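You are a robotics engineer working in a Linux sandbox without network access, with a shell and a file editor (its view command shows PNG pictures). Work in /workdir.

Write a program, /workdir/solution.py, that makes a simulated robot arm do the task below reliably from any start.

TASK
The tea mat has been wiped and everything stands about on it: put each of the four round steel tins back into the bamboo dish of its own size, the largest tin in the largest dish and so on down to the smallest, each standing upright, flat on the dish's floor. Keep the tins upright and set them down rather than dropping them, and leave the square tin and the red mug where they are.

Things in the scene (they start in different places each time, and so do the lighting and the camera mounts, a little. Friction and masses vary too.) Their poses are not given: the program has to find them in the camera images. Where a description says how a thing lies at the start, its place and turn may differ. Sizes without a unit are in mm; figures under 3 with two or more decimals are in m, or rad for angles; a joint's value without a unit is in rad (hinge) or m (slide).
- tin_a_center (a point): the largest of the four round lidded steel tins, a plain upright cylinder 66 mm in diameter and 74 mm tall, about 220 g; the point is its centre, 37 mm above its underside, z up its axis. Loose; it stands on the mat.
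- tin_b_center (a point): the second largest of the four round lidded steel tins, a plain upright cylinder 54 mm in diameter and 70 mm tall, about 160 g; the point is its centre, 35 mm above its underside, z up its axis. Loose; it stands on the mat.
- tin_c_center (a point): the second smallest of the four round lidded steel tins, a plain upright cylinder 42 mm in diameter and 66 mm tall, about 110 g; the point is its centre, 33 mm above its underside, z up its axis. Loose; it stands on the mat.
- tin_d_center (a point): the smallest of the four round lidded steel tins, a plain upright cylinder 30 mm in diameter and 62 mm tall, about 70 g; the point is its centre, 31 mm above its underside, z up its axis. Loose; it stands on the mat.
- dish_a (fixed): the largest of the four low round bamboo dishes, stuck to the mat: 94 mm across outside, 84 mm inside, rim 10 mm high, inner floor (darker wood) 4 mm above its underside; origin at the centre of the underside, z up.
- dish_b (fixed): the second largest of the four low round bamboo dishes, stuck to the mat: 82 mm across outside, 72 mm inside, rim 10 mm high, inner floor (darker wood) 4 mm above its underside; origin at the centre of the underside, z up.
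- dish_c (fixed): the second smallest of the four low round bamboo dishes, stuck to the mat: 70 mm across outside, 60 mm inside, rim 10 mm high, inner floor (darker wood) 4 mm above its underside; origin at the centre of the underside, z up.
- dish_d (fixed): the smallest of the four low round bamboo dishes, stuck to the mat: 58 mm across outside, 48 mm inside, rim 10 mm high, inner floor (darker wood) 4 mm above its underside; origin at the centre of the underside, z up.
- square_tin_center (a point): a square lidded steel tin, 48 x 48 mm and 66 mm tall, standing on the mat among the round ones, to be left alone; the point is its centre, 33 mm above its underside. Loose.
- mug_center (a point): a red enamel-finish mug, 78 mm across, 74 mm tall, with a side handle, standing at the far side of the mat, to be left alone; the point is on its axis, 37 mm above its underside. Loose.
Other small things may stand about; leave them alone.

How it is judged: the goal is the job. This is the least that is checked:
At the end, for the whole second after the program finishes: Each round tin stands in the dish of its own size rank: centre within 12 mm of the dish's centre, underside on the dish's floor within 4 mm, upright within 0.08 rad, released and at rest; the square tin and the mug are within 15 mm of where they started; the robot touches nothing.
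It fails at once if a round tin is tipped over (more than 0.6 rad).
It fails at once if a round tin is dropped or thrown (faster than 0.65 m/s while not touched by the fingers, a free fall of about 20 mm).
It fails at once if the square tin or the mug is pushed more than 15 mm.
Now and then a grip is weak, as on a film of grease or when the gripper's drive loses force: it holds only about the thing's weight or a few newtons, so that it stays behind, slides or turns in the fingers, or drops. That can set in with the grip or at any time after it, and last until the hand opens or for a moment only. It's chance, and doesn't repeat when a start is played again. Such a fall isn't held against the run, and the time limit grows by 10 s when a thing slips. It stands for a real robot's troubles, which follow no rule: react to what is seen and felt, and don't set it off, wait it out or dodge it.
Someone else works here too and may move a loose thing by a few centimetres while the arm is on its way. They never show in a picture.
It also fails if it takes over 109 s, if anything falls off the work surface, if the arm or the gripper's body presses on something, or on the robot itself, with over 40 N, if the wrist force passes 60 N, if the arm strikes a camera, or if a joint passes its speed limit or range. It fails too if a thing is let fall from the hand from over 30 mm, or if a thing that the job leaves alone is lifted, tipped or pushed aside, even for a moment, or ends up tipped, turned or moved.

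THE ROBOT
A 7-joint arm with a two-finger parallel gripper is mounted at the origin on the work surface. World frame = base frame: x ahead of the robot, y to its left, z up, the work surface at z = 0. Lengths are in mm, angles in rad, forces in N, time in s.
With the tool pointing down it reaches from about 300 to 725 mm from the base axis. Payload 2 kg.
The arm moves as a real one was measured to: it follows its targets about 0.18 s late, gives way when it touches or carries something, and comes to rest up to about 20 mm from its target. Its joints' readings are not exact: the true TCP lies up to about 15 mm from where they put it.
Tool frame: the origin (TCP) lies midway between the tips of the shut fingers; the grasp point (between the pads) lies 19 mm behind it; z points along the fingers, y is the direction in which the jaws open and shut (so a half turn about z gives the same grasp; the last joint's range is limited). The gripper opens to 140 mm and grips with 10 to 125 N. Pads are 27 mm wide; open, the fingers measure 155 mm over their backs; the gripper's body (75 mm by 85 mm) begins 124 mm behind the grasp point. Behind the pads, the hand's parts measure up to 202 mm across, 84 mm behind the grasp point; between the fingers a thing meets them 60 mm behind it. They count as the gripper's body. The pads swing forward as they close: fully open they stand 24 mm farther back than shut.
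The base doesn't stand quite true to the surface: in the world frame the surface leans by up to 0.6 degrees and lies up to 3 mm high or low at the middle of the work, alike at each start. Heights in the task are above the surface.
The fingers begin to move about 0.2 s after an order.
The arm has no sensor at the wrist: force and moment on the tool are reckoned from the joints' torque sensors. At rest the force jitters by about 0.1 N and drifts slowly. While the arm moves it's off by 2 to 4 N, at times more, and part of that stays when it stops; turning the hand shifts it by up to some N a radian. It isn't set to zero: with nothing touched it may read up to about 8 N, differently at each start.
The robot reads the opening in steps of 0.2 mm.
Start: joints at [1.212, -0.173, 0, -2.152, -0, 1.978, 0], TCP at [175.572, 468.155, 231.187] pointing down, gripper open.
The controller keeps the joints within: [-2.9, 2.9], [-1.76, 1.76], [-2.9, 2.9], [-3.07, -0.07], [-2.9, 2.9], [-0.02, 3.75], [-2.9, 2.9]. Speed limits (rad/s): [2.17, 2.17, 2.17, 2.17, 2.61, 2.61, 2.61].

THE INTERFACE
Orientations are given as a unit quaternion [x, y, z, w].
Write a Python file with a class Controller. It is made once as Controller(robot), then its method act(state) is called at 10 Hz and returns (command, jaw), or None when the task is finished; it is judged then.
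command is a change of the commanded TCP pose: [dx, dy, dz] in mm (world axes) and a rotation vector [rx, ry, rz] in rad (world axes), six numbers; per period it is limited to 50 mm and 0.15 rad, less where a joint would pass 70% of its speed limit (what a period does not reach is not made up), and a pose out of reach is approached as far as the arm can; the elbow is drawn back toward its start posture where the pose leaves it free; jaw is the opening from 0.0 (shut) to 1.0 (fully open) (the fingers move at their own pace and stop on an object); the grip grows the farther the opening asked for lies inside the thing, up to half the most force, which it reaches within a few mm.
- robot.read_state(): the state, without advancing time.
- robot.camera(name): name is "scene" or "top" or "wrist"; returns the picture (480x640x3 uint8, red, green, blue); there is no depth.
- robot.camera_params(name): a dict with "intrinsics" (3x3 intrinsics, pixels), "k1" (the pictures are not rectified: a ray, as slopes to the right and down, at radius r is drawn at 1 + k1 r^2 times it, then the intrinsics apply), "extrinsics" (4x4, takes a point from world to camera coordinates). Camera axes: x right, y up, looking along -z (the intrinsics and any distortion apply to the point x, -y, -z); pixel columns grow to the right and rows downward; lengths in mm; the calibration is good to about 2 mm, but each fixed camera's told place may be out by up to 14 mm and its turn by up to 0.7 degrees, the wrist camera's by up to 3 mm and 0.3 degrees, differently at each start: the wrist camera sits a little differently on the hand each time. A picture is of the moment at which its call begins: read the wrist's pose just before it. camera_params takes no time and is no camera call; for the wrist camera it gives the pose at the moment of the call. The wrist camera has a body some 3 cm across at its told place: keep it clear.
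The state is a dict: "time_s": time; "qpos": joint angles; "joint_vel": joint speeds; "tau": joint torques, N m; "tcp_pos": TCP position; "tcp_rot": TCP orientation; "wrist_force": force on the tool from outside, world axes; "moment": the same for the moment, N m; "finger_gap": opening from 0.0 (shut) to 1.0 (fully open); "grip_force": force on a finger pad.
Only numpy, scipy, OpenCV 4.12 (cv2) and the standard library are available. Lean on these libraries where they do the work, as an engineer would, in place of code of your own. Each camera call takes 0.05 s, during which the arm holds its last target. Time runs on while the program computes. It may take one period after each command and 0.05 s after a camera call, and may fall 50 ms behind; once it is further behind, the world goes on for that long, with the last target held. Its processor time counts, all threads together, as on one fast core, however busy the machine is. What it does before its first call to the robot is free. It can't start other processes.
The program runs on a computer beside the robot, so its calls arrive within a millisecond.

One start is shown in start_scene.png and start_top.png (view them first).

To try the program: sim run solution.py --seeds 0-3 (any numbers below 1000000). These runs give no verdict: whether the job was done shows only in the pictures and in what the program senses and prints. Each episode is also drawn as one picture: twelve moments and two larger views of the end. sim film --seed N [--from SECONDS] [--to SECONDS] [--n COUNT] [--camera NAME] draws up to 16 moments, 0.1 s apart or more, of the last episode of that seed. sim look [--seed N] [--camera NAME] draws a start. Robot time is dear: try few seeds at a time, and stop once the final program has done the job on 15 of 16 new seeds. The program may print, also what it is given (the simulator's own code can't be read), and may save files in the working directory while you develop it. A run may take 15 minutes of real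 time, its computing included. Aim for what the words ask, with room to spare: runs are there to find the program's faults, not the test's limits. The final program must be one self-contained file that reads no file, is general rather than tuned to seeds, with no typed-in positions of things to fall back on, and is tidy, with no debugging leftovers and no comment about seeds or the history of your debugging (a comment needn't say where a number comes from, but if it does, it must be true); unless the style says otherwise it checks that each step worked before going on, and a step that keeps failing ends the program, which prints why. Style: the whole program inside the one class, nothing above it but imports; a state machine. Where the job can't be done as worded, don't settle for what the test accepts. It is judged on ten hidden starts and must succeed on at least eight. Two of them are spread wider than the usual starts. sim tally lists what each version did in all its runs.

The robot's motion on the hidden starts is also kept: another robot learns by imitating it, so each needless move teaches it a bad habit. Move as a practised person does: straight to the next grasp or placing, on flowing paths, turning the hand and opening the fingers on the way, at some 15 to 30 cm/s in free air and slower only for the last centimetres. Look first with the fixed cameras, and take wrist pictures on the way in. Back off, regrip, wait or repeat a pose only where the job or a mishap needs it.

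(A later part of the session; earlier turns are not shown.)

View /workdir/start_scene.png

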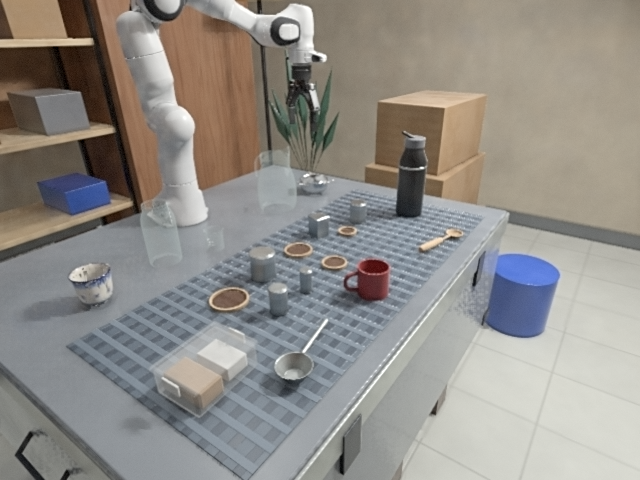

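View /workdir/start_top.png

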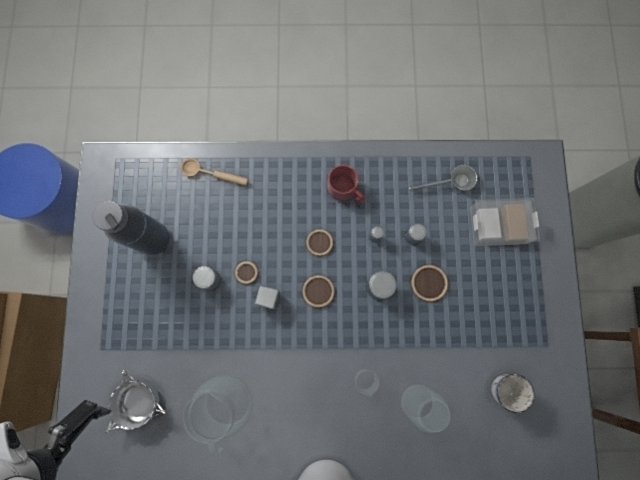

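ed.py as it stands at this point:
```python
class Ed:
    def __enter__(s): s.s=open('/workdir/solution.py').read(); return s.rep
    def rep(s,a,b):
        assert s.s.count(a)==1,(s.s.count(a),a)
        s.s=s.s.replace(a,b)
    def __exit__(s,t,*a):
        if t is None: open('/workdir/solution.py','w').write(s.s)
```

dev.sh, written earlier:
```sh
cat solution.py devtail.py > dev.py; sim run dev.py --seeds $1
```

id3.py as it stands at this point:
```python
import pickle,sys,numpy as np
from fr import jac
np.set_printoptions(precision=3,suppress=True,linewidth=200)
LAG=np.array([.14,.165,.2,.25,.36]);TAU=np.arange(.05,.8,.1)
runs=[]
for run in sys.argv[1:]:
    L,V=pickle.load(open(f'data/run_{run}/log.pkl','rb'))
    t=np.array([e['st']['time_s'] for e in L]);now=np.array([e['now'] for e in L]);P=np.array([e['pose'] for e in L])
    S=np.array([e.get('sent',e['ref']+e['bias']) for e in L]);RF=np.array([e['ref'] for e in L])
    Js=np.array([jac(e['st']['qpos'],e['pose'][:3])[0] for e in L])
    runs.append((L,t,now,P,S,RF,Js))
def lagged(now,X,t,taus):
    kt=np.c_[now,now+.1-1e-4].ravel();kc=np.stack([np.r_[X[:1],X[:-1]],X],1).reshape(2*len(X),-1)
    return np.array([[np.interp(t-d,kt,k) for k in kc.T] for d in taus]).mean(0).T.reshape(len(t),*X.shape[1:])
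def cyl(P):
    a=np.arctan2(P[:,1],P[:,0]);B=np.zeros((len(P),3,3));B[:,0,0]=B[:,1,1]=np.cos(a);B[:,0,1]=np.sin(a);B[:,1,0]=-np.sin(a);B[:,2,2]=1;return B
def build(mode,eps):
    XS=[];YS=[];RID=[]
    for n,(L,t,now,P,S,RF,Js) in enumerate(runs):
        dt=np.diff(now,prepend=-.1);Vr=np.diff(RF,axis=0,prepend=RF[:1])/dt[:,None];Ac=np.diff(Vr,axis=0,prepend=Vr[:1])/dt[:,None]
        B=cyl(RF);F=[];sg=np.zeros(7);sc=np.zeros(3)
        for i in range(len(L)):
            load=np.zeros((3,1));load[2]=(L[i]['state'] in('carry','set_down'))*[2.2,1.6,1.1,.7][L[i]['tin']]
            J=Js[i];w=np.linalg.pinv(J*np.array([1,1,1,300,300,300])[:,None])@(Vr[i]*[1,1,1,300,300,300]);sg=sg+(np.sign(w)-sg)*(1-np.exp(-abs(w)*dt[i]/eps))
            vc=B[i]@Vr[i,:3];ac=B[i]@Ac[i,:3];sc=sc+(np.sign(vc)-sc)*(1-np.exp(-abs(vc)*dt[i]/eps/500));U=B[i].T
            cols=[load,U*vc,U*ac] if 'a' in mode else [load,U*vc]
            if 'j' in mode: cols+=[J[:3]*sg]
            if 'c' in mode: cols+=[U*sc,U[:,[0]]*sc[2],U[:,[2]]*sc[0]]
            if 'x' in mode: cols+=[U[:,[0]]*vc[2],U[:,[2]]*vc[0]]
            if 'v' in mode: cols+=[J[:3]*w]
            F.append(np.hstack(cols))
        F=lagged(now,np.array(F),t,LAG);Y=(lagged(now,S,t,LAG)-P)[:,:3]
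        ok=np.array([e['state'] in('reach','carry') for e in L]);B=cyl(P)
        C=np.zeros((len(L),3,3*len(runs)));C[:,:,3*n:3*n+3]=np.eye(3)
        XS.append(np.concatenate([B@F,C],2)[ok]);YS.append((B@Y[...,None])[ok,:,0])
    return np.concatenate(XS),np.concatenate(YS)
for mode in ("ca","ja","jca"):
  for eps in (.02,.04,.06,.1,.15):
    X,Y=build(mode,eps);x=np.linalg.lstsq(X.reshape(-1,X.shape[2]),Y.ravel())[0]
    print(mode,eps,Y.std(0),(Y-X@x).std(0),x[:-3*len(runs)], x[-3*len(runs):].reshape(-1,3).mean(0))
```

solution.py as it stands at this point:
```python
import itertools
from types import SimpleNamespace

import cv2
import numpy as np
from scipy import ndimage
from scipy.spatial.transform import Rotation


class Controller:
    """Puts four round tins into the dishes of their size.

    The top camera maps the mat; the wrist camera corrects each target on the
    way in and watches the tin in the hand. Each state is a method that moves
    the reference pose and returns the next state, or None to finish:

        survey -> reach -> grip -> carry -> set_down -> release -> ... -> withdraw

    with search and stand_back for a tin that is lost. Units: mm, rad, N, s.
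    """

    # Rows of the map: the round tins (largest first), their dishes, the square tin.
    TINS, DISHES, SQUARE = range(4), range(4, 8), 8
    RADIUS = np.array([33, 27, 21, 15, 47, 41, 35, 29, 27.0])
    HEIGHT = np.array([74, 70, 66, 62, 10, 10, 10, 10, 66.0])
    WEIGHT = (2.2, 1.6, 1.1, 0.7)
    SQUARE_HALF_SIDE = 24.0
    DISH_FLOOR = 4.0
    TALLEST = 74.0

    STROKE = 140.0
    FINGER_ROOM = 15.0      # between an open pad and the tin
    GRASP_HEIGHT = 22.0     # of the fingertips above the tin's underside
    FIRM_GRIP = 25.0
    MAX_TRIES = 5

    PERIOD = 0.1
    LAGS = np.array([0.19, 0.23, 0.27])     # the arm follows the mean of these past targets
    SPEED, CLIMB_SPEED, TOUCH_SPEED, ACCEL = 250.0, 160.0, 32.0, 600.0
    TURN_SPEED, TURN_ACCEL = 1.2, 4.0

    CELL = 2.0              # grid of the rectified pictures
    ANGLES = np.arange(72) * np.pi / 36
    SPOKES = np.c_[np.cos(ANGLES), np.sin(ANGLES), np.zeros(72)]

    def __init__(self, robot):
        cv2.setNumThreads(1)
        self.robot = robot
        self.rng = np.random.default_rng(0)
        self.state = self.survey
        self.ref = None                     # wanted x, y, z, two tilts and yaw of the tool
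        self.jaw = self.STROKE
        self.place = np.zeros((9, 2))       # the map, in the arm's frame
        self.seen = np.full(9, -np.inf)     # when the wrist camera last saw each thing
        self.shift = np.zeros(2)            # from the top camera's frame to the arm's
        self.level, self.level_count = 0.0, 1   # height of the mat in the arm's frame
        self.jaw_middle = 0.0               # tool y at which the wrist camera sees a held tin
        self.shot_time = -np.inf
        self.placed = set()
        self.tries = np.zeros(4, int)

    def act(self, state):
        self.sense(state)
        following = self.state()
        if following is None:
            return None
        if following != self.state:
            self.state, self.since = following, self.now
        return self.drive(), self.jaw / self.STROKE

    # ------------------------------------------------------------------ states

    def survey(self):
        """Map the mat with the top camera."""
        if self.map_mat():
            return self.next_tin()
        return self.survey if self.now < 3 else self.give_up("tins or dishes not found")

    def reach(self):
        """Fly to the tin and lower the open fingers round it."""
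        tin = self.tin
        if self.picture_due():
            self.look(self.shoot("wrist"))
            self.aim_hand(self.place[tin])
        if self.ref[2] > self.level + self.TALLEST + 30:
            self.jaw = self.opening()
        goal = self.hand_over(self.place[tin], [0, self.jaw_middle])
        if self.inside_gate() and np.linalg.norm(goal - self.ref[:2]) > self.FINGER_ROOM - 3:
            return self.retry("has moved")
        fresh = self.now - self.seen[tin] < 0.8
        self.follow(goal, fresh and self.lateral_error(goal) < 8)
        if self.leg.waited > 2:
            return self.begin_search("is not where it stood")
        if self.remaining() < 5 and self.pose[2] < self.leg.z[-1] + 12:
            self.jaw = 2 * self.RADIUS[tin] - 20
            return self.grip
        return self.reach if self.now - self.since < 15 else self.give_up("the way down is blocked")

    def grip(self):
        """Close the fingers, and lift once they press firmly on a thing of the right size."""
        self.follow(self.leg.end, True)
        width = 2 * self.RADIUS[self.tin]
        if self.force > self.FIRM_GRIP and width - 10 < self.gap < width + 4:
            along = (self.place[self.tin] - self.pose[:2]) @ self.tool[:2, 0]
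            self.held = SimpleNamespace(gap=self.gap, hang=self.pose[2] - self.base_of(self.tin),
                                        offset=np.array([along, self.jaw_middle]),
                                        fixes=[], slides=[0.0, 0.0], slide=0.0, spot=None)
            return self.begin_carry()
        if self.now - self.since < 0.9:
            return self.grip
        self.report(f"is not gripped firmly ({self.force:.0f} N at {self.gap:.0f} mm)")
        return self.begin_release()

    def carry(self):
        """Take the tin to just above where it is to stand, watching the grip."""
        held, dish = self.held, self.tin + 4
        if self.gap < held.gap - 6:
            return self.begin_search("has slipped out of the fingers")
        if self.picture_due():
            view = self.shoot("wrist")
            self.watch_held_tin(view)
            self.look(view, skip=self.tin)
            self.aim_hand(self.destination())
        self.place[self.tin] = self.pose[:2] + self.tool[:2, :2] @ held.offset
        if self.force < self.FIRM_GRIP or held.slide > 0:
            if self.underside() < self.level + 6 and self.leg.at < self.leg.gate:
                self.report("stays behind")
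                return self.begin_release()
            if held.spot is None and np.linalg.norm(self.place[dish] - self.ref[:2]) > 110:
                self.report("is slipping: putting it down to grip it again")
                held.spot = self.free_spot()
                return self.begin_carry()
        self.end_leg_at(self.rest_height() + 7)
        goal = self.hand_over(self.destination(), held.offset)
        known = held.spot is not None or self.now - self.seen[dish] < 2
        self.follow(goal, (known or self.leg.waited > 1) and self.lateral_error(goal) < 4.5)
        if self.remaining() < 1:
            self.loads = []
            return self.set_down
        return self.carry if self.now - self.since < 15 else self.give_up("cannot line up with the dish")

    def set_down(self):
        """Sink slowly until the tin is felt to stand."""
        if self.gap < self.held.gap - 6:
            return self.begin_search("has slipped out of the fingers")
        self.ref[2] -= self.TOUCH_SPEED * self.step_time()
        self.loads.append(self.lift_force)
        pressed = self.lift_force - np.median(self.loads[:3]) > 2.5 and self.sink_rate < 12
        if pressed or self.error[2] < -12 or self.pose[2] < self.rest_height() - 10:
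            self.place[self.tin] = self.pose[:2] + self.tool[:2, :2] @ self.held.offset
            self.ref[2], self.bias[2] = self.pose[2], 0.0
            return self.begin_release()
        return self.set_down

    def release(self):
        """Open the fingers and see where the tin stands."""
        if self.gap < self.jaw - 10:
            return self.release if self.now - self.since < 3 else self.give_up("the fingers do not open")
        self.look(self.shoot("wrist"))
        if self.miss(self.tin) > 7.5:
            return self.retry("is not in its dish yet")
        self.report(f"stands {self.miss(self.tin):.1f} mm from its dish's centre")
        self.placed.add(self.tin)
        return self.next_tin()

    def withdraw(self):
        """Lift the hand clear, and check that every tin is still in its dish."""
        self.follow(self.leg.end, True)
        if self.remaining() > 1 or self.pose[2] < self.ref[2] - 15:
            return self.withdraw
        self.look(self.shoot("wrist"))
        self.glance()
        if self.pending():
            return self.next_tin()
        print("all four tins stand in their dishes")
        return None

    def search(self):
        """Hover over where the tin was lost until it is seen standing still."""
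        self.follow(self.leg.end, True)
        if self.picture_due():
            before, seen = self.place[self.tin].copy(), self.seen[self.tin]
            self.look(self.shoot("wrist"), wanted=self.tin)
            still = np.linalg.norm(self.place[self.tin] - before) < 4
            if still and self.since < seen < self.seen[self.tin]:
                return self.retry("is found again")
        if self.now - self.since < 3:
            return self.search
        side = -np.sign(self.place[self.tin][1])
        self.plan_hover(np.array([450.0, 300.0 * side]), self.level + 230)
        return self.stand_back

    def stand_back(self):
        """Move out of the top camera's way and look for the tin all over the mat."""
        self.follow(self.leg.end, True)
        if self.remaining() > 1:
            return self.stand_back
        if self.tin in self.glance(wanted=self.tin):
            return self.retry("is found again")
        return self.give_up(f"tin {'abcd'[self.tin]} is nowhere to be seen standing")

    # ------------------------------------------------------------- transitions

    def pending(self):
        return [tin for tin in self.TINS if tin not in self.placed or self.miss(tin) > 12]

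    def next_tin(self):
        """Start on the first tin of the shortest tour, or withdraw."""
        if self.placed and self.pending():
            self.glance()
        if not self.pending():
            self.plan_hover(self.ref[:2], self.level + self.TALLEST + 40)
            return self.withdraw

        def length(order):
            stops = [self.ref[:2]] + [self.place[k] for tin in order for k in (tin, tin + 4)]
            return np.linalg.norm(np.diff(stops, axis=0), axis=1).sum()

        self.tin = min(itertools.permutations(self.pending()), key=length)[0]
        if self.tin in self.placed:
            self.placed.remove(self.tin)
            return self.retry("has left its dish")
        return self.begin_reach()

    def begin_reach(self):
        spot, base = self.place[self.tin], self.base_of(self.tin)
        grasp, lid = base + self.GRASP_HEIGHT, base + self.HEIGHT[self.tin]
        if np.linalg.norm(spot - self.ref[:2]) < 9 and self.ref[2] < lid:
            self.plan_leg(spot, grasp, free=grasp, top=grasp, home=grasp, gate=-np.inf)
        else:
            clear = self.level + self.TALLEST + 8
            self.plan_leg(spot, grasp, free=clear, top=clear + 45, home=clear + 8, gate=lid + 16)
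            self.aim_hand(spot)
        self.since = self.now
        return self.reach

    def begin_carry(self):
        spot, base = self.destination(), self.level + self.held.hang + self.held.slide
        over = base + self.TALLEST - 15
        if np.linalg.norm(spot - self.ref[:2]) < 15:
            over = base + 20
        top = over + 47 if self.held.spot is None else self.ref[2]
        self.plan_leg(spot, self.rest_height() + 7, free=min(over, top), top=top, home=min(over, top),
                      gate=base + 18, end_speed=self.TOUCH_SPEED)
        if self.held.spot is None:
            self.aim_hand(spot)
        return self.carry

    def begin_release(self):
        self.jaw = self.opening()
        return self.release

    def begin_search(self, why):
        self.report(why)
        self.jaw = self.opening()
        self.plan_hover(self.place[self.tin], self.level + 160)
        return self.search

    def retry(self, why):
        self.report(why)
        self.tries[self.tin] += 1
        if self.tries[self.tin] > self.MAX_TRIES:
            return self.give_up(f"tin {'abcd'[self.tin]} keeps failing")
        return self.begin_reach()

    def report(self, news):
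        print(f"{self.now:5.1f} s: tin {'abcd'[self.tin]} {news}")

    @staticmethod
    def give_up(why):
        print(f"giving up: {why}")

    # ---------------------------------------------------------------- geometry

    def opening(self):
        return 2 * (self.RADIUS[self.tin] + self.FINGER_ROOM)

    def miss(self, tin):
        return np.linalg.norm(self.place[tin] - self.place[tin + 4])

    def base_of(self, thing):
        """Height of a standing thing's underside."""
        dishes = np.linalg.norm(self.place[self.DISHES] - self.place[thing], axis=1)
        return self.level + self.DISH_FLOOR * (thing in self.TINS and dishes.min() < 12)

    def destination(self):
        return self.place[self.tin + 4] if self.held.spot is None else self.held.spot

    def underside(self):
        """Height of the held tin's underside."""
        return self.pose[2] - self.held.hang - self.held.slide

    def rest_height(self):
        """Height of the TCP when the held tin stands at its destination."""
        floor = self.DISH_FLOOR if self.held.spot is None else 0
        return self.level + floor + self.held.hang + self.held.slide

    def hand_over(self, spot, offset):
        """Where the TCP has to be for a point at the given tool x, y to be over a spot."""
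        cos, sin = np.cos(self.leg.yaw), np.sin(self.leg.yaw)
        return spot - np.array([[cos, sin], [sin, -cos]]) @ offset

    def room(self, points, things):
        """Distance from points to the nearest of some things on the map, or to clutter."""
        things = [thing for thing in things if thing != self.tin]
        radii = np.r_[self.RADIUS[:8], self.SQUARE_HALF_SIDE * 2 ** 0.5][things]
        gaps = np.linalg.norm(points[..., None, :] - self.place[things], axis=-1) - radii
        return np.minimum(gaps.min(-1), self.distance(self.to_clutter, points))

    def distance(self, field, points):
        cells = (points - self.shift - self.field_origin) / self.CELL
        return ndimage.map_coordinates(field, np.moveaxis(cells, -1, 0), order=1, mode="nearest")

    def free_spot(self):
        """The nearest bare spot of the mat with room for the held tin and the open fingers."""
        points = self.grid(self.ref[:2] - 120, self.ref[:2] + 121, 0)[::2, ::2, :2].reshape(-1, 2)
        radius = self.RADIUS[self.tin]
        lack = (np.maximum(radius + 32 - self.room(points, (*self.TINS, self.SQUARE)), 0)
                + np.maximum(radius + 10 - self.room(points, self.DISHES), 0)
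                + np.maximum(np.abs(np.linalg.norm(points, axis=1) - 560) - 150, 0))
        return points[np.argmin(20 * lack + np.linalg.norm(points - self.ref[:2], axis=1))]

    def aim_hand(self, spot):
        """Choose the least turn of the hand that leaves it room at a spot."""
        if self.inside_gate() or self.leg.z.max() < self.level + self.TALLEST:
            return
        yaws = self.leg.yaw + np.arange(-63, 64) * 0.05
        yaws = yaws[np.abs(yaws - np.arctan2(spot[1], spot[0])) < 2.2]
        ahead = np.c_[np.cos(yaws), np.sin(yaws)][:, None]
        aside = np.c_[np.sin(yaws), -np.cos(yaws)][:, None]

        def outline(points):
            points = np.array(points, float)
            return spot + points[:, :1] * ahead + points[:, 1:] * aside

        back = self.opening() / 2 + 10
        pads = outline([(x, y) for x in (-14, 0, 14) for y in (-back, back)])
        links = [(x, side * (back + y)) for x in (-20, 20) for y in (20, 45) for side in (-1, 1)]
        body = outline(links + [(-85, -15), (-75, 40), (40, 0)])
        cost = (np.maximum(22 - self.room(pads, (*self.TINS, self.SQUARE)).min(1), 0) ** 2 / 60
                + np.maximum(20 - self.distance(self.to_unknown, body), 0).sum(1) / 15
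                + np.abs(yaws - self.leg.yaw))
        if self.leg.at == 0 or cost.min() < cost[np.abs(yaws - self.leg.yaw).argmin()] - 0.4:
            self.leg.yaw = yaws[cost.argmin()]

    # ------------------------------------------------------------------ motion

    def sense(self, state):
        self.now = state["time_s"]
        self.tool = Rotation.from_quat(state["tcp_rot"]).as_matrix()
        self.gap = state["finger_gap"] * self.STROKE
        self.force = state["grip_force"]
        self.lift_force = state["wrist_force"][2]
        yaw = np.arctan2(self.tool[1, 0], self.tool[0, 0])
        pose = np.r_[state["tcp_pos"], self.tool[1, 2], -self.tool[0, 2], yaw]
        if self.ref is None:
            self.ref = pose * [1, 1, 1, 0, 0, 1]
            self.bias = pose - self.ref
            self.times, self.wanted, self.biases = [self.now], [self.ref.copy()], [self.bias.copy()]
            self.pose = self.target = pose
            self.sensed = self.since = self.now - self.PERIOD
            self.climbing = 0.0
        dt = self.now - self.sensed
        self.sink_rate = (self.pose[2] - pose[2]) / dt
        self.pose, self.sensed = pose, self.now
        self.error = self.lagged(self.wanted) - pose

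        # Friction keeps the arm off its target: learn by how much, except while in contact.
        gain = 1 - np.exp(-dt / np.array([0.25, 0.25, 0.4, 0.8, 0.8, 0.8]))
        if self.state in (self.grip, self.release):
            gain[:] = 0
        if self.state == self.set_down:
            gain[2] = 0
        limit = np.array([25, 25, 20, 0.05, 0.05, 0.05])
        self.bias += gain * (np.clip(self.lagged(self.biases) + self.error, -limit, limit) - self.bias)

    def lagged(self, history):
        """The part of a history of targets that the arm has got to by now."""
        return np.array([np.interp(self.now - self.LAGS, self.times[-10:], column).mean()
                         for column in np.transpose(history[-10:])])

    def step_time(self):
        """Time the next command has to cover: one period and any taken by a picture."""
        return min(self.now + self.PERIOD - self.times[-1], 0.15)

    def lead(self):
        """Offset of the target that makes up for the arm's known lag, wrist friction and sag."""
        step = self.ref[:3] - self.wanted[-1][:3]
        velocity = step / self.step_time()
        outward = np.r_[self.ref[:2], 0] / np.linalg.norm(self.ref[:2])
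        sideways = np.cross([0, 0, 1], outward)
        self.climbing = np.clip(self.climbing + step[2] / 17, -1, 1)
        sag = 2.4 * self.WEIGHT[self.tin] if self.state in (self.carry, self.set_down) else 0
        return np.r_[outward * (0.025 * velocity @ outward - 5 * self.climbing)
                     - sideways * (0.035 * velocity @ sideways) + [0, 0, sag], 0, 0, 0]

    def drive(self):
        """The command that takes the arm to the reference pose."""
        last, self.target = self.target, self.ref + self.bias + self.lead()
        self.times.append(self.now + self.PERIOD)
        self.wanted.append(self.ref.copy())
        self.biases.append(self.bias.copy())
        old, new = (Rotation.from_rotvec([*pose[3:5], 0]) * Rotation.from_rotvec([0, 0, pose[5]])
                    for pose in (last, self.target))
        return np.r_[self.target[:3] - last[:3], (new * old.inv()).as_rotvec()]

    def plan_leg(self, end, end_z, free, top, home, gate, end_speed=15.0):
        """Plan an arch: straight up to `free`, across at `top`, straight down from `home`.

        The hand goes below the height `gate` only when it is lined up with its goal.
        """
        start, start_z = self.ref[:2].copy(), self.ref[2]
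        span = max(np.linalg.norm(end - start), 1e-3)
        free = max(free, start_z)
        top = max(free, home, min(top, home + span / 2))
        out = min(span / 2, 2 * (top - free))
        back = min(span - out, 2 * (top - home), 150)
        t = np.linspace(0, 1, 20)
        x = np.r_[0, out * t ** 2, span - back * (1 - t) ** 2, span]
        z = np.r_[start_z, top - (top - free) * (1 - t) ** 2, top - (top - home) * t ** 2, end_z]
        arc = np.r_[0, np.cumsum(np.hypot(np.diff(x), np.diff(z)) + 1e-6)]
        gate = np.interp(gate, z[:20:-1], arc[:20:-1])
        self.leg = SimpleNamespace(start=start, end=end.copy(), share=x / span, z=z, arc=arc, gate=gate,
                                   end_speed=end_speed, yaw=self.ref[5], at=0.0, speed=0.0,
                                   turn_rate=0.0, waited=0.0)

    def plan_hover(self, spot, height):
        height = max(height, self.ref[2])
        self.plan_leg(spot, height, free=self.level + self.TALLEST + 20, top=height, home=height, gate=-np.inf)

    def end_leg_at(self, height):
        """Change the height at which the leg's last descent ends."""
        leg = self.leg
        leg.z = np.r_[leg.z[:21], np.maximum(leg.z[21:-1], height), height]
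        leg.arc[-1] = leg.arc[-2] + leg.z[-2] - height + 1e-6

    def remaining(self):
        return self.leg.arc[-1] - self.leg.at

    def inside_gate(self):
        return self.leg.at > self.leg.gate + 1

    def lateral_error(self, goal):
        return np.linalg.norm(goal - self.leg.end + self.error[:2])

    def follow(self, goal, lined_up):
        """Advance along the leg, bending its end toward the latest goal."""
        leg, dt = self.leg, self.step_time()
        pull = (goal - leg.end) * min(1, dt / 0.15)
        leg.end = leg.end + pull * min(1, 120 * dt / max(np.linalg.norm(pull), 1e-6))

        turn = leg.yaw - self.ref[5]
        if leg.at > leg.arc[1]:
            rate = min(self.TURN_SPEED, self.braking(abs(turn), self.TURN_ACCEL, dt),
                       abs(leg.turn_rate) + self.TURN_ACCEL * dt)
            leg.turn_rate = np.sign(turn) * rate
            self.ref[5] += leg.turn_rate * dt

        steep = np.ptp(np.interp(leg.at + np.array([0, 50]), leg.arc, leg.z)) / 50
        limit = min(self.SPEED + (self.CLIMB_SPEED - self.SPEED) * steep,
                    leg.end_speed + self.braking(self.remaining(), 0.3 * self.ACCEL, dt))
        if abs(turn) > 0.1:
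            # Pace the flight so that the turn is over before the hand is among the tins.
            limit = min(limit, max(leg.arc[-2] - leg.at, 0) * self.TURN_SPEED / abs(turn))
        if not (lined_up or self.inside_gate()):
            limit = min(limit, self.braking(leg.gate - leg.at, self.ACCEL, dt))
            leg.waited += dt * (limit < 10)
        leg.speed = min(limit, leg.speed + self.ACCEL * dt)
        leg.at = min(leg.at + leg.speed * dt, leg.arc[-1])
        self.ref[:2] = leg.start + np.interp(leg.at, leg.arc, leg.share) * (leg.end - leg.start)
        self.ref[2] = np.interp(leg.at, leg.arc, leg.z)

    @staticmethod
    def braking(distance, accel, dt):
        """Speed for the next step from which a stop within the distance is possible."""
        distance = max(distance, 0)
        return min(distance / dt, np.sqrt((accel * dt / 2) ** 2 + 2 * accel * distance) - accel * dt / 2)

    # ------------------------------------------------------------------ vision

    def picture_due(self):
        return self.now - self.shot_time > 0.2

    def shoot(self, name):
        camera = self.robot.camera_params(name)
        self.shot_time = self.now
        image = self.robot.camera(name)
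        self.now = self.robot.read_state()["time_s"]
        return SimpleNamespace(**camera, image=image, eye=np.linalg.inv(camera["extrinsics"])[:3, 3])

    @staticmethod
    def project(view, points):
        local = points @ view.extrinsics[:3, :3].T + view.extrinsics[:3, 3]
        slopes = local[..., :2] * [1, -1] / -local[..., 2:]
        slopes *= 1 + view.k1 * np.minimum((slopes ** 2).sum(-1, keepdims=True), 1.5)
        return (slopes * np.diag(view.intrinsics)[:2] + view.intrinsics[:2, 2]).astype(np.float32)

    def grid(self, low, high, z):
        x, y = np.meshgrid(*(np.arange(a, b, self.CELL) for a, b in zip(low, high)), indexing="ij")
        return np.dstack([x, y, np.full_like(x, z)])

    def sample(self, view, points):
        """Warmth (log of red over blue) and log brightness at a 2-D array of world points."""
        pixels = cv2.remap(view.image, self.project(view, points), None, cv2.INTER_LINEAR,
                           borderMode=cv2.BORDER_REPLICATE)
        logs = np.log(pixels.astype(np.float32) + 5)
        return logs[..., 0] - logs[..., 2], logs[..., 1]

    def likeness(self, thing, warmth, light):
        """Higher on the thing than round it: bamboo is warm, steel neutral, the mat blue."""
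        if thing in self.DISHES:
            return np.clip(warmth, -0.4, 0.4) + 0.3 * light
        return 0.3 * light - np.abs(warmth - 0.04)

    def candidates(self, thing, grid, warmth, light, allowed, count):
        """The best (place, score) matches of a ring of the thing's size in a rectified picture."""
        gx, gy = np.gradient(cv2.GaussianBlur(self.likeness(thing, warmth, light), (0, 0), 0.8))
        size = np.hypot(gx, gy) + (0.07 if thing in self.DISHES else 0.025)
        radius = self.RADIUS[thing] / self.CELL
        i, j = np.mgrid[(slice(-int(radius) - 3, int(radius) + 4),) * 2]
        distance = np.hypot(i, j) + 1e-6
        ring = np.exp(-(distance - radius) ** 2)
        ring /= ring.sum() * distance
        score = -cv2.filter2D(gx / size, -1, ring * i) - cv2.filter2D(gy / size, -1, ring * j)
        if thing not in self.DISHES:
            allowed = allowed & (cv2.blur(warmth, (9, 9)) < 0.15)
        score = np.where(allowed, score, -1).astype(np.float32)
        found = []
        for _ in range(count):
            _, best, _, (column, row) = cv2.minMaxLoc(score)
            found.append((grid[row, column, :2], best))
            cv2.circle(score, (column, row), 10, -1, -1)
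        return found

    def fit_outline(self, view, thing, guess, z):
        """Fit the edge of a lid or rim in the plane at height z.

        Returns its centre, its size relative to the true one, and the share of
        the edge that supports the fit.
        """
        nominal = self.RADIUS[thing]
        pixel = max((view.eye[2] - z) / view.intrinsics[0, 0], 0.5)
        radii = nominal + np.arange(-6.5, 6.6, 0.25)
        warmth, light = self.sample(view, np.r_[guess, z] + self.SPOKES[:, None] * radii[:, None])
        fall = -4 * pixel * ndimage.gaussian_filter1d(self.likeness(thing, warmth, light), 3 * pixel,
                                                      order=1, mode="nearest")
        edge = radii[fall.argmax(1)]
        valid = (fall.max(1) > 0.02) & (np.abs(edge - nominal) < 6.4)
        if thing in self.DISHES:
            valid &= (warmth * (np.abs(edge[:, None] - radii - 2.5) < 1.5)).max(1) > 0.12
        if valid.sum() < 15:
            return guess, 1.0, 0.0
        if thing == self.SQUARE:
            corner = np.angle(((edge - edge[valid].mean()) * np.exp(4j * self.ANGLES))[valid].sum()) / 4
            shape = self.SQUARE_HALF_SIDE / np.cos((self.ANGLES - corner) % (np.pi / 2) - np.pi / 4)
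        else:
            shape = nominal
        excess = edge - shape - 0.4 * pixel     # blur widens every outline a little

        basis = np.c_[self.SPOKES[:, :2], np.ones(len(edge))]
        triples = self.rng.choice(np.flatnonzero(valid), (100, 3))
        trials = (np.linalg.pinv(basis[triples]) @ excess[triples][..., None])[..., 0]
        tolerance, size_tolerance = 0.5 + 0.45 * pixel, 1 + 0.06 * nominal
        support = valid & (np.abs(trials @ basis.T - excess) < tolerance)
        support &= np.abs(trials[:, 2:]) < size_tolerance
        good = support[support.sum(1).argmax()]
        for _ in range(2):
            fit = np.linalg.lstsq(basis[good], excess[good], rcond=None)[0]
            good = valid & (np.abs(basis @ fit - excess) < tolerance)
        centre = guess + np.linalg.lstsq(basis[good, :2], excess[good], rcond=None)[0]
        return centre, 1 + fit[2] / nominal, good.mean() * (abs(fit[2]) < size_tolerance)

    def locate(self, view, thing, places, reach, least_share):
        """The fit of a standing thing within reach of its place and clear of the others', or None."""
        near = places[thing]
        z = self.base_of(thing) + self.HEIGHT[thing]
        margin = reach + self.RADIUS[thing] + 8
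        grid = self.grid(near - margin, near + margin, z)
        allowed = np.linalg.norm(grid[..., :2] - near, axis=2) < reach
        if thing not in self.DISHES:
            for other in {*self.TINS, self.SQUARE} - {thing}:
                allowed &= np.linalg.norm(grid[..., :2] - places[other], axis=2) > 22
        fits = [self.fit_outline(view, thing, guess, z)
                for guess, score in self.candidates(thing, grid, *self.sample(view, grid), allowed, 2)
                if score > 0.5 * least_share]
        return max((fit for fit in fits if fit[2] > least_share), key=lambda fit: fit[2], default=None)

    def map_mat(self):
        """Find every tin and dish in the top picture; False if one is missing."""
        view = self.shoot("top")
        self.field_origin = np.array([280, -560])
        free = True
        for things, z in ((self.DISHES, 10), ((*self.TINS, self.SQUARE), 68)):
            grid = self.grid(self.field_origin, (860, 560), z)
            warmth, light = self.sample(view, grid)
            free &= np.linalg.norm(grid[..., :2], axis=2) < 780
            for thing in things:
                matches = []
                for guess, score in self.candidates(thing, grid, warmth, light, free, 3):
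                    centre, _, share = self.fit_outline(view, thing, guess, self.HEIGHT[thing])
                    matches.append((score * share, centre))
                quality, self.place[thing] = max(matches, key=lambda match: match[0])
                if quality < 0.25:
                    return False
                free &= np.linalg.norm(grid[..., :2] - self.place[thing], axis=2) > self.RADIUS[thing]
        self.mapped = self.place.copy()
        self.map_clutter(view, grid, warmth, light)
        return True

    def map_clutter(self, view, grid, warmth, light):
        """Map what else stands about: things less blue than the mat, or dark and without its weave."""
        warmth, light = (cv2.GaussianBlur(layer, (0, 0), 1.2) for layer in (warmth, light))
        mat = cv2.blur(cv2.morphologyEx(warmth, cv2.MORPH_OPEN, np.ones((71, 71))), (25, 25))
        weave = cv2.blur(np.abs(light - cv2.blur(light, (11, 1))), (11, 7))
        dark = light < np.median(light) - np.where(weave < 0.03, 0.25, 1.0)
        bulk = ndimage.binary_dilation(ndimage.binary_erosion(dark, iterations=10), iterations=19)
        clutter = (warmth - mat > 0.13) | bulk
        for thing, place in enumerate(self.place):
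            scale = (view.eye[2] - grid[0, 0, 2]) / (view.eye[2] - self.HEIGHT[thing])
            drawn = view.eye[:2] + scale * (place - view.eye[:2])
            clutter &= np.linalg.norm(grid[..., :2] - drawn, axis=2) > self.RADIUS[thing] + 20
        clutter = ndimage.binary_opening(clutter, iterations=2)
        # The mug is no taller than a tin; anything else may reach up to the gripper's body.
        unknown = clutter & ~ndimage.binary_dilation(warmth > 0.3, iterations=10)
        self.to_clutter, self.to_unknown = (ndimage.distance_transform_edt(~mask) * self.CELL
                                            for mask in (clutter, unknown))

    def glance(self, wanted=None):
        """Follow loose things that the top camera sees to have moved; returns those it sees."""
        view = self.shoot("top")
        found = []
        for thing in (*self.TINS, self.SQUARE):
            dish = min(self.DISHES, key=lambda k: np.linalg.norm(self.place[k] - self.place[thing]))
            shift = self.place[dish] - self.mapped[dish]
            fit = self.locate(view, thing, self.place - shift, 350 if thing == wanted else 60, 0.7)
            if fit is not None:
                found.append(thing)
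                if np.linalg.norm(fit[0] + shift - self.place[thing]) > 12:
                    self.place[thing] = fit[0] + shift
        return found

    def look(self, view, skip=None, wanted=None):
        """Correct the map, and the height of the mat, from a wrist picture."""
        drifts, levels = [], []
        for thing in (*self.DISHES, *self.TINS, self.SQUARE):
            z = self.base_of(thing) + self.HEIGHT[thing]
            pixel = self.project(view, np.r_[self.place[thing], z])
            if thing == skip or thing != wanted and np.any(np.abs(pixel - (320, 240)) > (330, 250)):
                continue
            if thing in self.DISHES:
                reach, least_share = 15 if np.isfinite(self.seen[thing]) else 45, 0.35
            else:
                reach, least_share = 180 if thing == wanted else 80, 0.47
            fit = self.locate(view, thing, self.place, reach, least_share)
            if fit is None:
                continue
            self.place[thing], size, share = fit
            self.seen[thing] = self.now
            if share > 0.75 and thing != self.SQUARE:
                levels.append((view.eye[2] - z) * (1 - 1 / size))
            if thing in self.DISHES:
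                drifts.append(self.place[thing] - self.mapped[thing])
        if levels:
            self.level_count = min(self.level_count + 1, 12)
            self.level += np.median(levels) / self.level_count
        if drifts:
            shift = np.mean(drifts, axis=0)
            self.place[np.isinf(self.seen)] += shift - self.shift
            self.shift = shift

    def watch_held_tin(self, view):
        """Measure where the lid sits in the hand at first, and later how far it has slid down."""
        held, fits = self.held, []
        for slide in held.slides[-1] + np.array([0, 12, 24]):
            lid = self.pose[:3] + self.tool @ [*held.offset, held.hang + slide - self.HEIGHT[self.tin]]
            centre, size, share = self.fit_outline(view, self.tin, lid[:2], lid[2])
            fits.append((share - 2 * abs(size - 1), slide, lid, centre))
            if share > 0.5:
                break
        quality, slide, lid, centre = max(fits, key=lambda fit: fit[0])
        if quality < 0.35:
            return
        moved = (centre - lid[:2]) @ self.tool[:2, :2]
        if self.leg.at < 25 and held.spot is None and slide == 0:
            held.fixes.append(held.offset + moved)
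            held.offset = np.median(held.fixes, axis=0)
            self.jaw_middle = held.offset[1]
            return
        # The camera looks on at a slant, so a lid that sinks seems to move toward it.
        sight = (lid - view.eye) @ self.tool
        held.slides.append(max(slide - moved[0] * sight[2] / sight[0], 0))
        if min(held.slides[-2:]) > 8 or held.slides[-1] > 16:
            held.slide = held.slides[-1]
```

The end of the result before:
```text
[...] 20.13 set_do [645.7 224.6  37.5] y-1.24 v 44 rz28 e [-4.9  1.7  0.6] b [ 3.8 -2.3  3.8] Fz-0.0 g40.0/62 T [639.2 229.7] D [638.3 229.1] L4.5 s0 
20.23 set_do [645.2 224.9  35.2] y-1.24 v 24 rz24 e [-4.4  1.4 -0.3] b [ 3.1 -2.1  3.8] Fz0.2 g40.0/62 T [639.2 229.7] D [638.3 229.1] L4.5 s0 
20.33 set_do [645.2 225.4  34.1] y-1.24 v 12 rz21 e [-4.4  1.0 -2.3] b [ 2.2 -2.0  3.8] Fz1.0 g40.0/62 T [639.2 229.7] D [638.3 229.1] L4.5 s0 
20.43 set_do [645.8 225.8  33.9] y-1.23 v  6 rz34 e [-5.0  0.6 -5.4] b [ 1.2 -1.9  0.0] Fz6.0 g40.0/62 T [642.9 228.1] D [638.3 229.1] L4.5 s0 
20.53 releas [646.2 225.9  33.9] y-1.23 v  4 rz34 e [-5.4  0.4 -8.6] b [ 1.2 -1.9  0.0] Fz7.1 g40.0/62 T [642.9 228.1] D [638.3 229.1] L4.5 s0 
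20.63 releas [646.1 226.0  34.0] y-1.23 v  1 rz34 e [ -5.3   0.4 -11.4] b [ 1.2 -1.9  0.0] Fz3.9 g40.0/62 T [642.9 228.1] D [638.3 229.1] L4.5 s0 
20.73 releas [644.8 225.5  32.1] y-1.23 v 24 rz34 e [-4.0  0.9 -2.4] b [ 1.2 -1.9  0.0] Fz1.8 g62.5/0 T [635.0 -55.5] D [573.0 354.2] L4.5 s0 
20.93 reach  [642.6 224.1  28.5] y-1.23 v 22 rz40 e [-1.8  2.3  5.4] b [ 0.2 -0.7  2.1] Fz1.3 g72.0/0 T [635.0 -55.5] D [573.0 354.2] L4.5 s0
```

```bash
cd /workdir; cat > an9.py <<'E'
import pickle,sys,numpy as np
np.set_printoptions(precision=1,suppress=True,linewidth=250,floatmode='fixed',sign=' ')
for run in sys.argv[1:]:
    L,V=pickle.load(open(f'data/run_{run}/log.pkl','rb'))
    t=np.array([e['st']['time_s'] for e in L]);now=np.array([e['now'] for e in L])+.1;S=np.array([e['sent'] for e in L]);P=np.array([e['pose'] for e in L]);E=np.array([e['err'] for e in L])
    D=np.array([np.mean([np.interp(t-d,now,k) for d in (.19,.23,.27)],0) for k in S.T]).T-P
    for i in range(1,len(L)):
        if L[i]['state']!=L[i-1]['state'] and L[i]['state'] in('grip','release'):
            u=P[i,:2]/np.linalg.norm(P[i,:2]);w=np.array([-u[1],u[0]]);j=i
            while P[j,2]<P[i,2]+85 and j>0:j-=1
            mv=P[i,:2]-P[j-4,:2];zs=P[i,2]+np.array([80,60,40,25,12,4]);f=lambda X:np.interp(-zs,-P[j:i,2],X[j:i])
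            print(run,L[i]['state'][:4],f'r{np.linalg.norm(P[i,:2]):.0f} mv {mv@u:4.0f} {mv@w:4.0f}','Dr',f(D[:,:2]@u),'Dt',f(D[:,:2]@w),'Er',f(E[:,:2]@u),'Et',f(E[:,:2]@w))
E
python3 an9.py c1acd0 ccaf73 429708 8d9a00; sed -i 's/^for mode in .*/for mode in ("c","cx","j","jc","jv"):/; s/for eps in (.02,.04,.06,.1,.15)/for eps in (.03,.06)/;s/LAG=np.array(\[.14,.165,.2,.25,.36\])/LAG=np.array([.17,.21,.25])/' id3.py; python3 id3.py c1acd0 ccaf73 429708 8d9a00 b89479 d17306 62b7af bb5f28 89240c
```

```text
c1acd0 grip r540 mv   17  -27 Dr [ 3.4  4.1  4.3  4.8  4.7  4.6] Dt [ 4.2  3.9  3.6  3.4  3.5  3.6] Er [-1.8 -0.3  0.4  1.0  0.8  0.5] Et [ 2.6  2.3  1.3  0.8  0.2  0.4]
c1acd0 rele r545 mv   22  -25 Dr [ 3.7  3.7  4.2  4.5  4.8  4.8] Dt [ 4.2  4.1  3.7  3.5  3.4  3.4] Er [-2.2 -1.1  0.1  0.6  1.1  0.9] Et [ 3.2  2.4  1.8  1.1  0.7  0.2]
c1acd0 grip r543 mv   13  -15 Dr [ 3.7  4.2  4.6  4.8  4.6  8.0] Dt [ 4.1  3.8  3.5  3.4  3.7 -0.8] Er [-1.2  0.0  0.8  0.9  0.5  2.1] Et [ 2.5  1.9  1.0  0.3  0.4  1.2]
c1acd0 rele r492 mv   34 -125 Dr [ 10.0  10.3   8.2   6.9   1.9   5.0] Dt [ 3.4  2.3  2.2  1.8  3.5  2.0] Er [ 1.4 -1.8 -4.1 -4.9 -1.3  2.7] Et [ 2.1  3.6  4.3  3.4 -0.0 -1.5]
c1acd0 grip r584 mv   90  -90 Dr [  7.7  10.3   9.3   8.4   7.4   6.3] Dt [ 3.7  3.7  3.1  2.2  1.2  0.8] Er [ 3.9  3.9  1.9  0.3 -1.7 -3.0] Et [ 6.7  8.2  7.3  5.3  2.3  0.9]
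c1acd0 rele r539 mv   32  134 Dr [ 8.6  9.4  7.4  6.4  5.6  4.8] Dt [-7.9 -5.6 -4.9 -4.1 -3.2 -3.6] Er [ 4.7  1.3 -1.7 -3.1 -3.3 -1.8] Et [ 1.4  0.8 -0.0  0.1  1.0  0.0]
c1acd0 grip r433 mv  -85  -71 Dr [-0.5  3.3  5.0  5.1  4.9  4.9] Dt [ 4.6  2.5  1.4  1.0  1.1  1.3] Er [ 1.2 -1.6 -1.4 -0.8 -0.5 -0.3] Et [ 0.3  0.2 -0.3 -0.6 -0.4 -0.0]
c1acd0 rele r649 mv  177    8 Dr [  4.2   7.7  10.6   8.7   7.0   5.9] Dt [ 6.1  6.1  6.1  6.1  6.0  5.9] Er [-1.5  0.1  3.1  2.2 -0.1 -2.3] Et [ 1.0  0.5  0.2  0.3  0.1 -0.2]
c1acd0 grip r698 mv   63 -131 Dr [  5.2  10.9   9.6   7.6   6.2   5.2] Dt [ 7.9  6.0  4.6  4.3  4.0  3.7] Er [ 0.7  2.1  0.9 -1.2 -3.3 -4.3] Et [ 0.5  0.9  1.3  1.3  0.3 -0.2]
c1acd0 rele r465 mv  -58 -103 Dr [ 2.1  5.6  6.9  7.8  6.1  6.0] Dt [-0.5 -2.4 -3.1 -1.9 -1.0  0.3] Er [-6.0 -5.2 -3.0 -0.7 -1.4 -0.9] Et [-1.8 -1.0  0.2  1.8  1.9  2.0]
ccaf73 grip r587 mv   16  -21 Dr [ 3.8  3.9  4.3  4.7  4.8  4.8] Dt [ 4.8  4.3  4.1  4.0  4.0  4.1] Er [-3.0 -1.8 -0.5  0.3  0.6  0.7] Et [ 1.4  0.8  0.3  0.0  0.1  0.2]
ccaf73 rele r633 mv   79 -120 Dr [  7.0  12.6  11.3   9.0   7.0   5.6] Dt [ 8.8  7.7  5.8  3.5  1.3  0.9] Er [-1.4  1.8  1.5 -0.8 -3.7 -3.1] Et [ 2.1  3.6  3.3  0.6 -3.0 -1.7]
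ccaf73 grip r431 mv  -50  120 Dr [ 0.3  3.9  5.0  5.7  5.0  4.9] Dt [-3.9 -1.5  0.3  0.4  0.6  0.6] Er [-5.6 -6.1 -4.2 -2.3 -1.5 -1.1] Et [ 4.7  3.3  2.6  2.1  1.7  1.5]
ccaf73 rele r498 mv   77 -124 Dr [  9.9  10.7   8.6   7.7   5.2   6.9] Dt [ 2.7  2.7  2.3  2.5  1.5  1.9] Er [ 0.8 -0.8 -2.7 -3.6 -3.7 -0.1] Et [ 3.7  6.7  6.9  5.8  0.8  0.5]
ccaf73 grip r551 mv   75  123 Dr [ 6.5  8.6  6.5  5.3  4.8  4.7] Dt [-6.2 -5.1 -4.7 -4.0 -3.3 -3.0] Er [ 2.4  1.7 -0.9 -2.9 -3.5 -3.6] Et [-0.3 -1.7 -2.1 -1.8 -0.7 -0.1]
ccaf73 rele r691 mv  106 -113 Dr [ 4.3  9.2  9.3  7.1  5.6  4.5] Dt [ 7.1  5.8  4.4  4.2  4.9  5.2] Er [-1.4  0.3  1.2 -0.4 -2.5 -3.3] Et [-0.4  0.5  1.2  1.5  1.9  1.5]
ccaf73 grip r543 mv -118   71 Dr [-2.7  2.9  5.4  4.9  4.9  4.9] Dt [-0.9  0.3  0.2 -0.1  0.0 -0.2] Er [-0.1 -2.6 -1.0 -0.4 -0.0 -0.2] Et [-3.2 -2.2 -2.3 -2.0 -1.3 -1.1]
ccaf73 rele r640 mv   55  -76 Dr [  4.3  10.2   8.9   7.1   6.9   6.2] Dt [ 2.7  0.6  1.1  2.9  3.6  3.2] Er [-1.9  1.5  0.6 -1.4 -2.4 -2.5] Et [-0.6 -2.6 -0.3  2.3  3.3  2.1]
429708 grip r467 mv   10  -22 Dr [ 3.7  4.3  4.5  4.8  4.8  4.8] Dt [ 1.9  1.9  1.6  1.3  1.5  1.6] Er [-0.3  0.8  1.0  1.3  0.9  0.8] Et [ 3.8  3.3  2.0  1.1  0.6  0.6]
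429708 rele r491 mv   49 -123 Dr [ 9.4  9.9  7.9  6.9  4.1  5.3] Dt [ 2.9  1.9  1.9  1.7  2.4  2.0] Er [ 1.7 -0.6 -3.0 -4.0 -4.1 -0.4] Et [ 3.2  4.3  5.0  4.3  1.9  0.1]
429708 grip r629 mv  125  -26 Dr [ 6.0  8.9  9.7  9.2  8.4  7.1] Dt [ 2.7  2.5  2.7  2.5  2.2  2.2] Er [ 2.6  3.3  3.4  2.9  1.0 -0.9] Et [ 4.6  4.0  3.3  2.7  1.5  1.0]
429708 rele r541 mv  -50 -118 Dr [ 1.5  5.3  6.7  7.0  6.9  6.3] Dt [ 1.1 -1.0 -0.9 -0.6 -0.8 -0.5] Er [ 1.4 -0.9 -0.5  0.2  0.4 -0.5] Et [ 1.7  1.7  2.5  2.9  2.4  1.0]
429708 grip r592 mv   62  122 Dr [  7.1  10.2   8.4   6.3   5.3   5.0] Dt [-8.6 -6.8 -5.5 -5.3 -5.1 -4.6] Er [ 1.8  2.1  0.1 -2.3 -3.9 -3.9] Et [ 0.7 -0.2 -0.6 -0.6 -0.1  0.6]
429708 rele r602 mv   30  126 Dr [  9.8  10.5   9.7   8.2   4.9   4.6] Dt [-6.8 -5.3 -4.3 -3.9 -3.0 -3.3] Er [ 6.8  3.9  1.2 -1.6 -5.1 -2.6] Et [-5.6 -6.2 -5.5 -3.6 -0.4 -0.5]
429708 grip r460 mv -118  -59 Dr [-0.9  3.9  5.1  5.1  5.2  5.1] Dt [ 3.4  1.5  0.3  0.2  0.1  0.1] Er [ 0.3 -2.6 -2.0 -1.3 -0.6 -0.6] Et [ 0.8  0.1 -0.8 -0.9 -0.8 -0.7]
429708 rele r625 mv  119  100 Dr [ 5.0  9.0  9.9  8.9  6.6  6.2] Dt [-6.1 -5.5 -5.5 -5.1 -3.7 -4.3] Er [-2.2 -0.5  1.2  1.1 -1.0 -2.3] Et [-4.9 -4.3 -4.5 -3.9 -0.9 -0.6]
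8d9a00 grip r473 mv   11  -43 Dr [ 3.9  4.0  4.5  4.6  4.7  4.6] Dt [ 1.9  2.1  2.3  2.2  2.1  2.3] Er [ 1.2  1.1  1.4  1.2  1.0  0.7] Et [ 4.5  4.7  4.1  2.7  1.6  1.2]
8d9a00 rele r480 mv   30 -132 Dr [ 9.3  9.9  8.2  7.3  4.2  5.9] Dt [ 3.7  3.4  2.8  2.6  2.9  2.8] Er [ 3.6  0.2 -2.6 -3.7 -3.9  0.0] Et [ 3.9  6.2  6.0  4.9  1.3  0.3]
8d9a00 grip r532 mv   45  -85 Dr [ 7.1  8.7  6.5  5.1  4.7  4.7] Dt [ 1.8  2.6  2.9  3.0  2.7  2.3] Er [ 1.0 -0.1 -2.7 -4.3 -4.3 -3.9] Et [ 3.4  6.2  6.9  6.0  4.1  2.9]
8d9a00 rele r546 mv   38 -131 Dr [  8.8  10.1   8.0   6.4   2.7   4.4] Dt [ 5.5  4.5  3.2  2.2  2.7  2.7] Er [ 4.1  1.7 -1.5 -3.6 -4.9 -0.6] Et [ 6.3  7.1  5.8  3.7  1.2  0.5]
8d9a00 grip r711 mv  124  -20 Dr [ 6.2  8.4  9.7  9.7  8.1  6.4] Dt [ 0.7  0.5  1.3  2.8  3.9  3.6] Er [ 0.4 -0.6  1.1  1.4 -0.2 -2.3] Et [ 4.1  3.4  3.2  4.1  4.4  3.5]
8d9a00 rele r685 mv   71  138 Dr [  7.9  11.3  10.8   8.6   7.1   6.5] Dt [-9.0 -7.9 -7.3 -5.2 -3.0 -2.3] Er [-2.7 -1.4 -1.3 -2.9 -4.2 -4.0] Et [ 1.9 -0.3 -2.1 -0.7  2.0  3.2]
8d9a00 grip r639 mv   12 -131 Dr [ 3.9  5.5  5.7  5.8  5.8  5.8] Dt [ 8.4  6.7  6.1  5.5  5.0  4.7] Er [ 2.9  0.4 -0.2 -0.5 -0.4 -0.3] Et [-0.4  1.3  1.8  1.3  0.6  0.2]
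8d9a00 rele r680 mv   70  137 Dr [  7.4  12.6  10.9   8.9   7.5   5.8] Dt [-8.7 -7.3 -6.1 -4.8 -2.9 -2.7] Er [ 0.6  2.3  0.9 -1.1 -3.4 -3.8] Et [ 0.6 -0.6 -1.5 -0.6  1.9  1.7]
c 0.03 [5.941 4.635 3.548] [2.931 3.363 2.671] [ 2.328  0.04  -0.017  0.018 -0.014 -1.81  -0.797 -5.176 -0.112] [ 1.265 -0.875  2.315]
c 0.06 [5.941 4.635 3.548] [3.277 3.323 2.642] [ 2.392  0.044 -0.017  0.018 -0.503 -1.935 -1.055 -5.597 -0.045] [ 1.378 -1.046  2.277]
cx 0.03 [5.941 4.635 3.548] [2.823 3.362 2.492] [ 2.499  0.038 -0.017  0.016  0.106 -1.81  -0.622 -4.167  0.723 -0.012 -0.019] [ 1.225 -0.876  2.17 ]
cx 0.06 [5.941 4.635 3.548] [2.923 3.322 2.471] [ 2.53   0.04  -0.017  0.016 -0.286 -1.935 -0.888 -4.008  0.666 -0.019 -0.017] [ 1.299 -1.047  2.177]
j 0.03 [5.941 4.635 3.548] [2.995 2.764 2.616] [ 2.303  0.058 -0.022  0.021 -0.002  0.     0.001  0.001  0.015  0.016  0.   ] [ 0.453 -0.774  2.242]
j 0.06 [5.941 4.635 3.548] [2.931 2.983 2.629] [ 2.362  0.056 -0.022  0.02  -0.004  0.     0.003  0.002  0.016  0.019 -0.   ] [ 0.743 -0.757  2.413]
jc 0.03 [5.941 4.635 3.548] [2.783 2.737 2.54 ] [ 2.407  0.05  -0.023  0.019 -0.004  0.003 -0.002  0.001  0.014  0.01   0.     0.391  2.83  -1.28  -2.633  0.492] [ 0.895 -0.827  2.233]
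jc 0.06 [5.941 4.635 3.548] [2.87  3.007 2.597] [ 2.451  0.052 -0.022  0.02  -0.003  0.003  0.003  0.003  0.016  0.015 -0.    -0.099 -0.698 -1.428 -1.788  0.257] [ 1.086 -0.74   2.504]
jv 0.03 [5.941 4.635 3.548] [2.85  2.763 2.577] [ 2.377  0.045  0.008  0.    -0.002 -0.001  0.001  0.001  0.013  0.014 -0.    -0.031  0.024 -0.029  0.016  0.048  0.025  0.   ] [ 0.942 -0.713  2.123]
jv 0.06 [5.941 4.635 3.548] [2.859 2.86  2.511] [ 2.486  0.062 -0.006  0.017 -0.003 -0.001  0.001  0.002  0.011  0.016 -0.    -0.017  0.008 -0.013 -0.002  0.085  0.012  0.   ] [ 0.87  -0.752  2.211]
```

```bash
cd /workdir; python3 - <<'E'
from ed import Ed
with Ed() as rep:
    rep('''        self.sink_rate = (self.pose[2] - pose[2]) / dt
''','''        self.velocity = (pose[:3] - self.pose[:3]) / dt
''')
    rep("self.sink_rate < 12","self.velocity[2] > -12")
    rep('''        self.bias += gain * (np.clip(self.lagged(self.biases) + self.error, -limit, limit) - self.bias)
''','''        change = gain * (np.clip(self.lagged(self.biases) + self.error, -limit, limit) - self.bias)
        # Along the arm's reach the errors at speed pass by themselves and are not worth learning.
        outward = pose[:2] / np.linalg.norm(pose[:2])
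        haste = self.velocity @ self.velocity
        change[:2] -= outward * (change[:2] @ outward) * haste / (haste + 35 ** 2)
        self.bias += change
        swing = np.arctan2(pose[1], pose[0]) - np.arctan2(last[1], last[0])
        self.bias[:3] = Rotation.from_rotvec([0, 0, swing]).apply(self.bias[:3])
''')
    rep("        self.pose, self.sensed = pose, self.now\n","        last, self.pose, self.sensed = self.pose, pose, self.now\n")
    rep("(0.025 * velocity @ outward - 5 * self.climbing)","(0.035 * velocity @ outward - 5.2 * self.climbing)")
    rep("leg.end_speed + self.braking(self.remaining(), 0.3 * self.ACCEL, dt))","leg.end_speed + self.remaining() / leg.ease)")
    rep("gate, end_speed=15.0):","gate, end_speed=20.0, ease=0.35):")
    rep("end_speed=end_speed, yaw=self.ref[5], at=0.0, speed=0.0,\n                                   turn_rate","end_speed=end_speed, ease=ease, yaw=self.ref[5], at=0.0,\n                                   speed=0.0, turn_rate")
    rep("end_speed=self.TOUCH_SPEED)","end_speed=self.TOUCH_SPEED, ease=0.5)")
    rep('''        The hand goes below the height `gate` only when it is lined up with its goal.
''','''        The hand goes below the height `gate` only when it is lined up with its goal,
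        and slows to `end_speed` with the time constant `ease`.
''')
    rep("self.lateral_error(goal) < 4.5","self.lateral_error(goal) < 5")
    rep('''        if self.force < self.FIRM_GRIP or held.slide > 0:
            if self.underside() < self.level + 6 and self.leg.at < self.leg.gate:
                self.report("stays behind")
                return self.begin_release()
            if held.spot is None and np.linalg.norm(self.place[dish] - self.ref[:2]) > 110:
                self.report("is slipping: putting it down to grip it again")
                held.spot = self.free_spot()
                return self.begin_carry()
''','''        held.weak = held.weak + 1 if self.force < self.FIRM_GRIP else 0
        if (held.weak > 1 or held.slide > 0) and held.spot is None:
            lifting = self.leg.at < self.leg.arc[1] + 25
            if lifting or np.linalg.norm(self.place[dish] - self.ref[:2]) > 110:
                self.report("is slipping: putting it down to grip it again")
                held.spot = self.leg.start + self.tool[:2, :2] @ held.offset if lifting else self.free_spot()
                return self.begin_carry()
''')
    rep("slide=0.0, spot=None)","slide=0.0, weak=0, spot=None)")
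    rep('''    def underside(self):
        """Height of the held tin's underside."""
        return self.pose[2] - self.held.hang - self.held.slide

''','')
    rep("        leg.z = np.r_[leg.z[:21], np.maximum(leg.z[21:-1], height), height]\n","        leg.z = np.r_[leg.z[:21], np.maximum(leg.z[21:-1], min(height, leg.z[21])), min(height, leg.z[21])]\n")
    rep('''        leg.z = np.r_[leg.z[:21], np.maximum(leg.z[21:-1], min(height, leg.z[21])), min(height, leg.z[21])]
''','''        height = min(height, leg.z[21])
        leg.z = np.r_[leg.z[:21], np.maximum(leg.z[21:-1], height), height]
''')
E
sh dev.sh 8-11
```

```text
seed 8: ran (30.48 s, 0.23 s of it while the program computed)
  peaks (forces smoothed over 0.04 s; joint_speed as a share of its limit): {'wrist_N': 9.1, 'joint_speed': 0.51}; upsets: ['tin_a was moved 16 mm at 2.5 s']
  printed:
    /workdir/data/run_a5b38e
      7.5 s: tin a stands 1.8 mm from its dish's centre
     14.3 s: tin b stands 2.5 mm from its dish's centre
     21.3 s: tin d stands 4.5 mm from its dish's centre
     28.1 s: tin c stands 3.6 mm from its dish's centre
    all four tins stand in their dishes
seed 9: ran (30.22 s, 0.22 s of it while the program computed)
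  peaks (forces smoothed over 0.04 s; joint_speed as a share of its limit): {'wrist_N': 9.94, 'joint_speed': 0.5}; upsets: ['tin_a was moved 22 mm at 2.4 s']
  printed:
    /workdir/data/run_e99172
      7.6 s: tin d stands 3.1 mm from its dish's centre
     14.9 s: tin a stands 1.3 mm from its dish's centre
     21.9 s: tin b stands 2.0 mm from its dish's centre
     27.9 s: tin c stands 4.0 mm from its dish's centre
    all four tins stand in their dishes
seed 10: ran (29.52 s, 0.22 s of it while the program computed)
  peaks (forces smoothed over 0.04 s; joint_speed as a share of its limit): {'wrist_N': 12.6, 'joint_speed': 0.55}
  printed:
    /workdir/data/run_eaa206
      8.3 s: tin b stands 2.5 mm from its dish's centre
     15.0 s: tin c stands 2.4 mm from its dish's centre
     21.5 s: tin d stands 1.2 mm from its dish's centre
     27.2 s: tin a stands 0.8 mm from its dish's centre
    all four tins stand in their dishes
seed 11: ran (48.98 s, 0.23 s of it while the program computed)
  peaks (forces smoothed over 0.04 s; joint_speed as a share of its limit): {'wrist_N': 9.13, 'joint_speed': 0.46}
  printed:
    /workdir/data/run_6151b5
      9.7 s: tin d stands 4.2 mm from its dish's centre
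     18.9 s: tin c stands 3.5 mm from its dish's centre
     22.3 s: tin a is not where it stood
     27.9 s: tin a is found again
     34.6 s: tin a stands 1.0 mm from its dish's centre
     41.0 s: tin b stands 2.0 mm from its dish's centre
     41.0 s: tin d has left its dish
     46.5 s: tin d stands 4.9 mm from its dish's centre
    all four tins stand in their dishes
seed 8 drawn, picture: /workdir/pics/film_31_8.png
seed 9 drawn, picture: /workdir/pics/film_31_9.png
seed 10 drawn, picture: /workdir/pics/film_31_10.png
seed 11 drawn, picture: /workdir/pics/film_31_11.png
4 run
```

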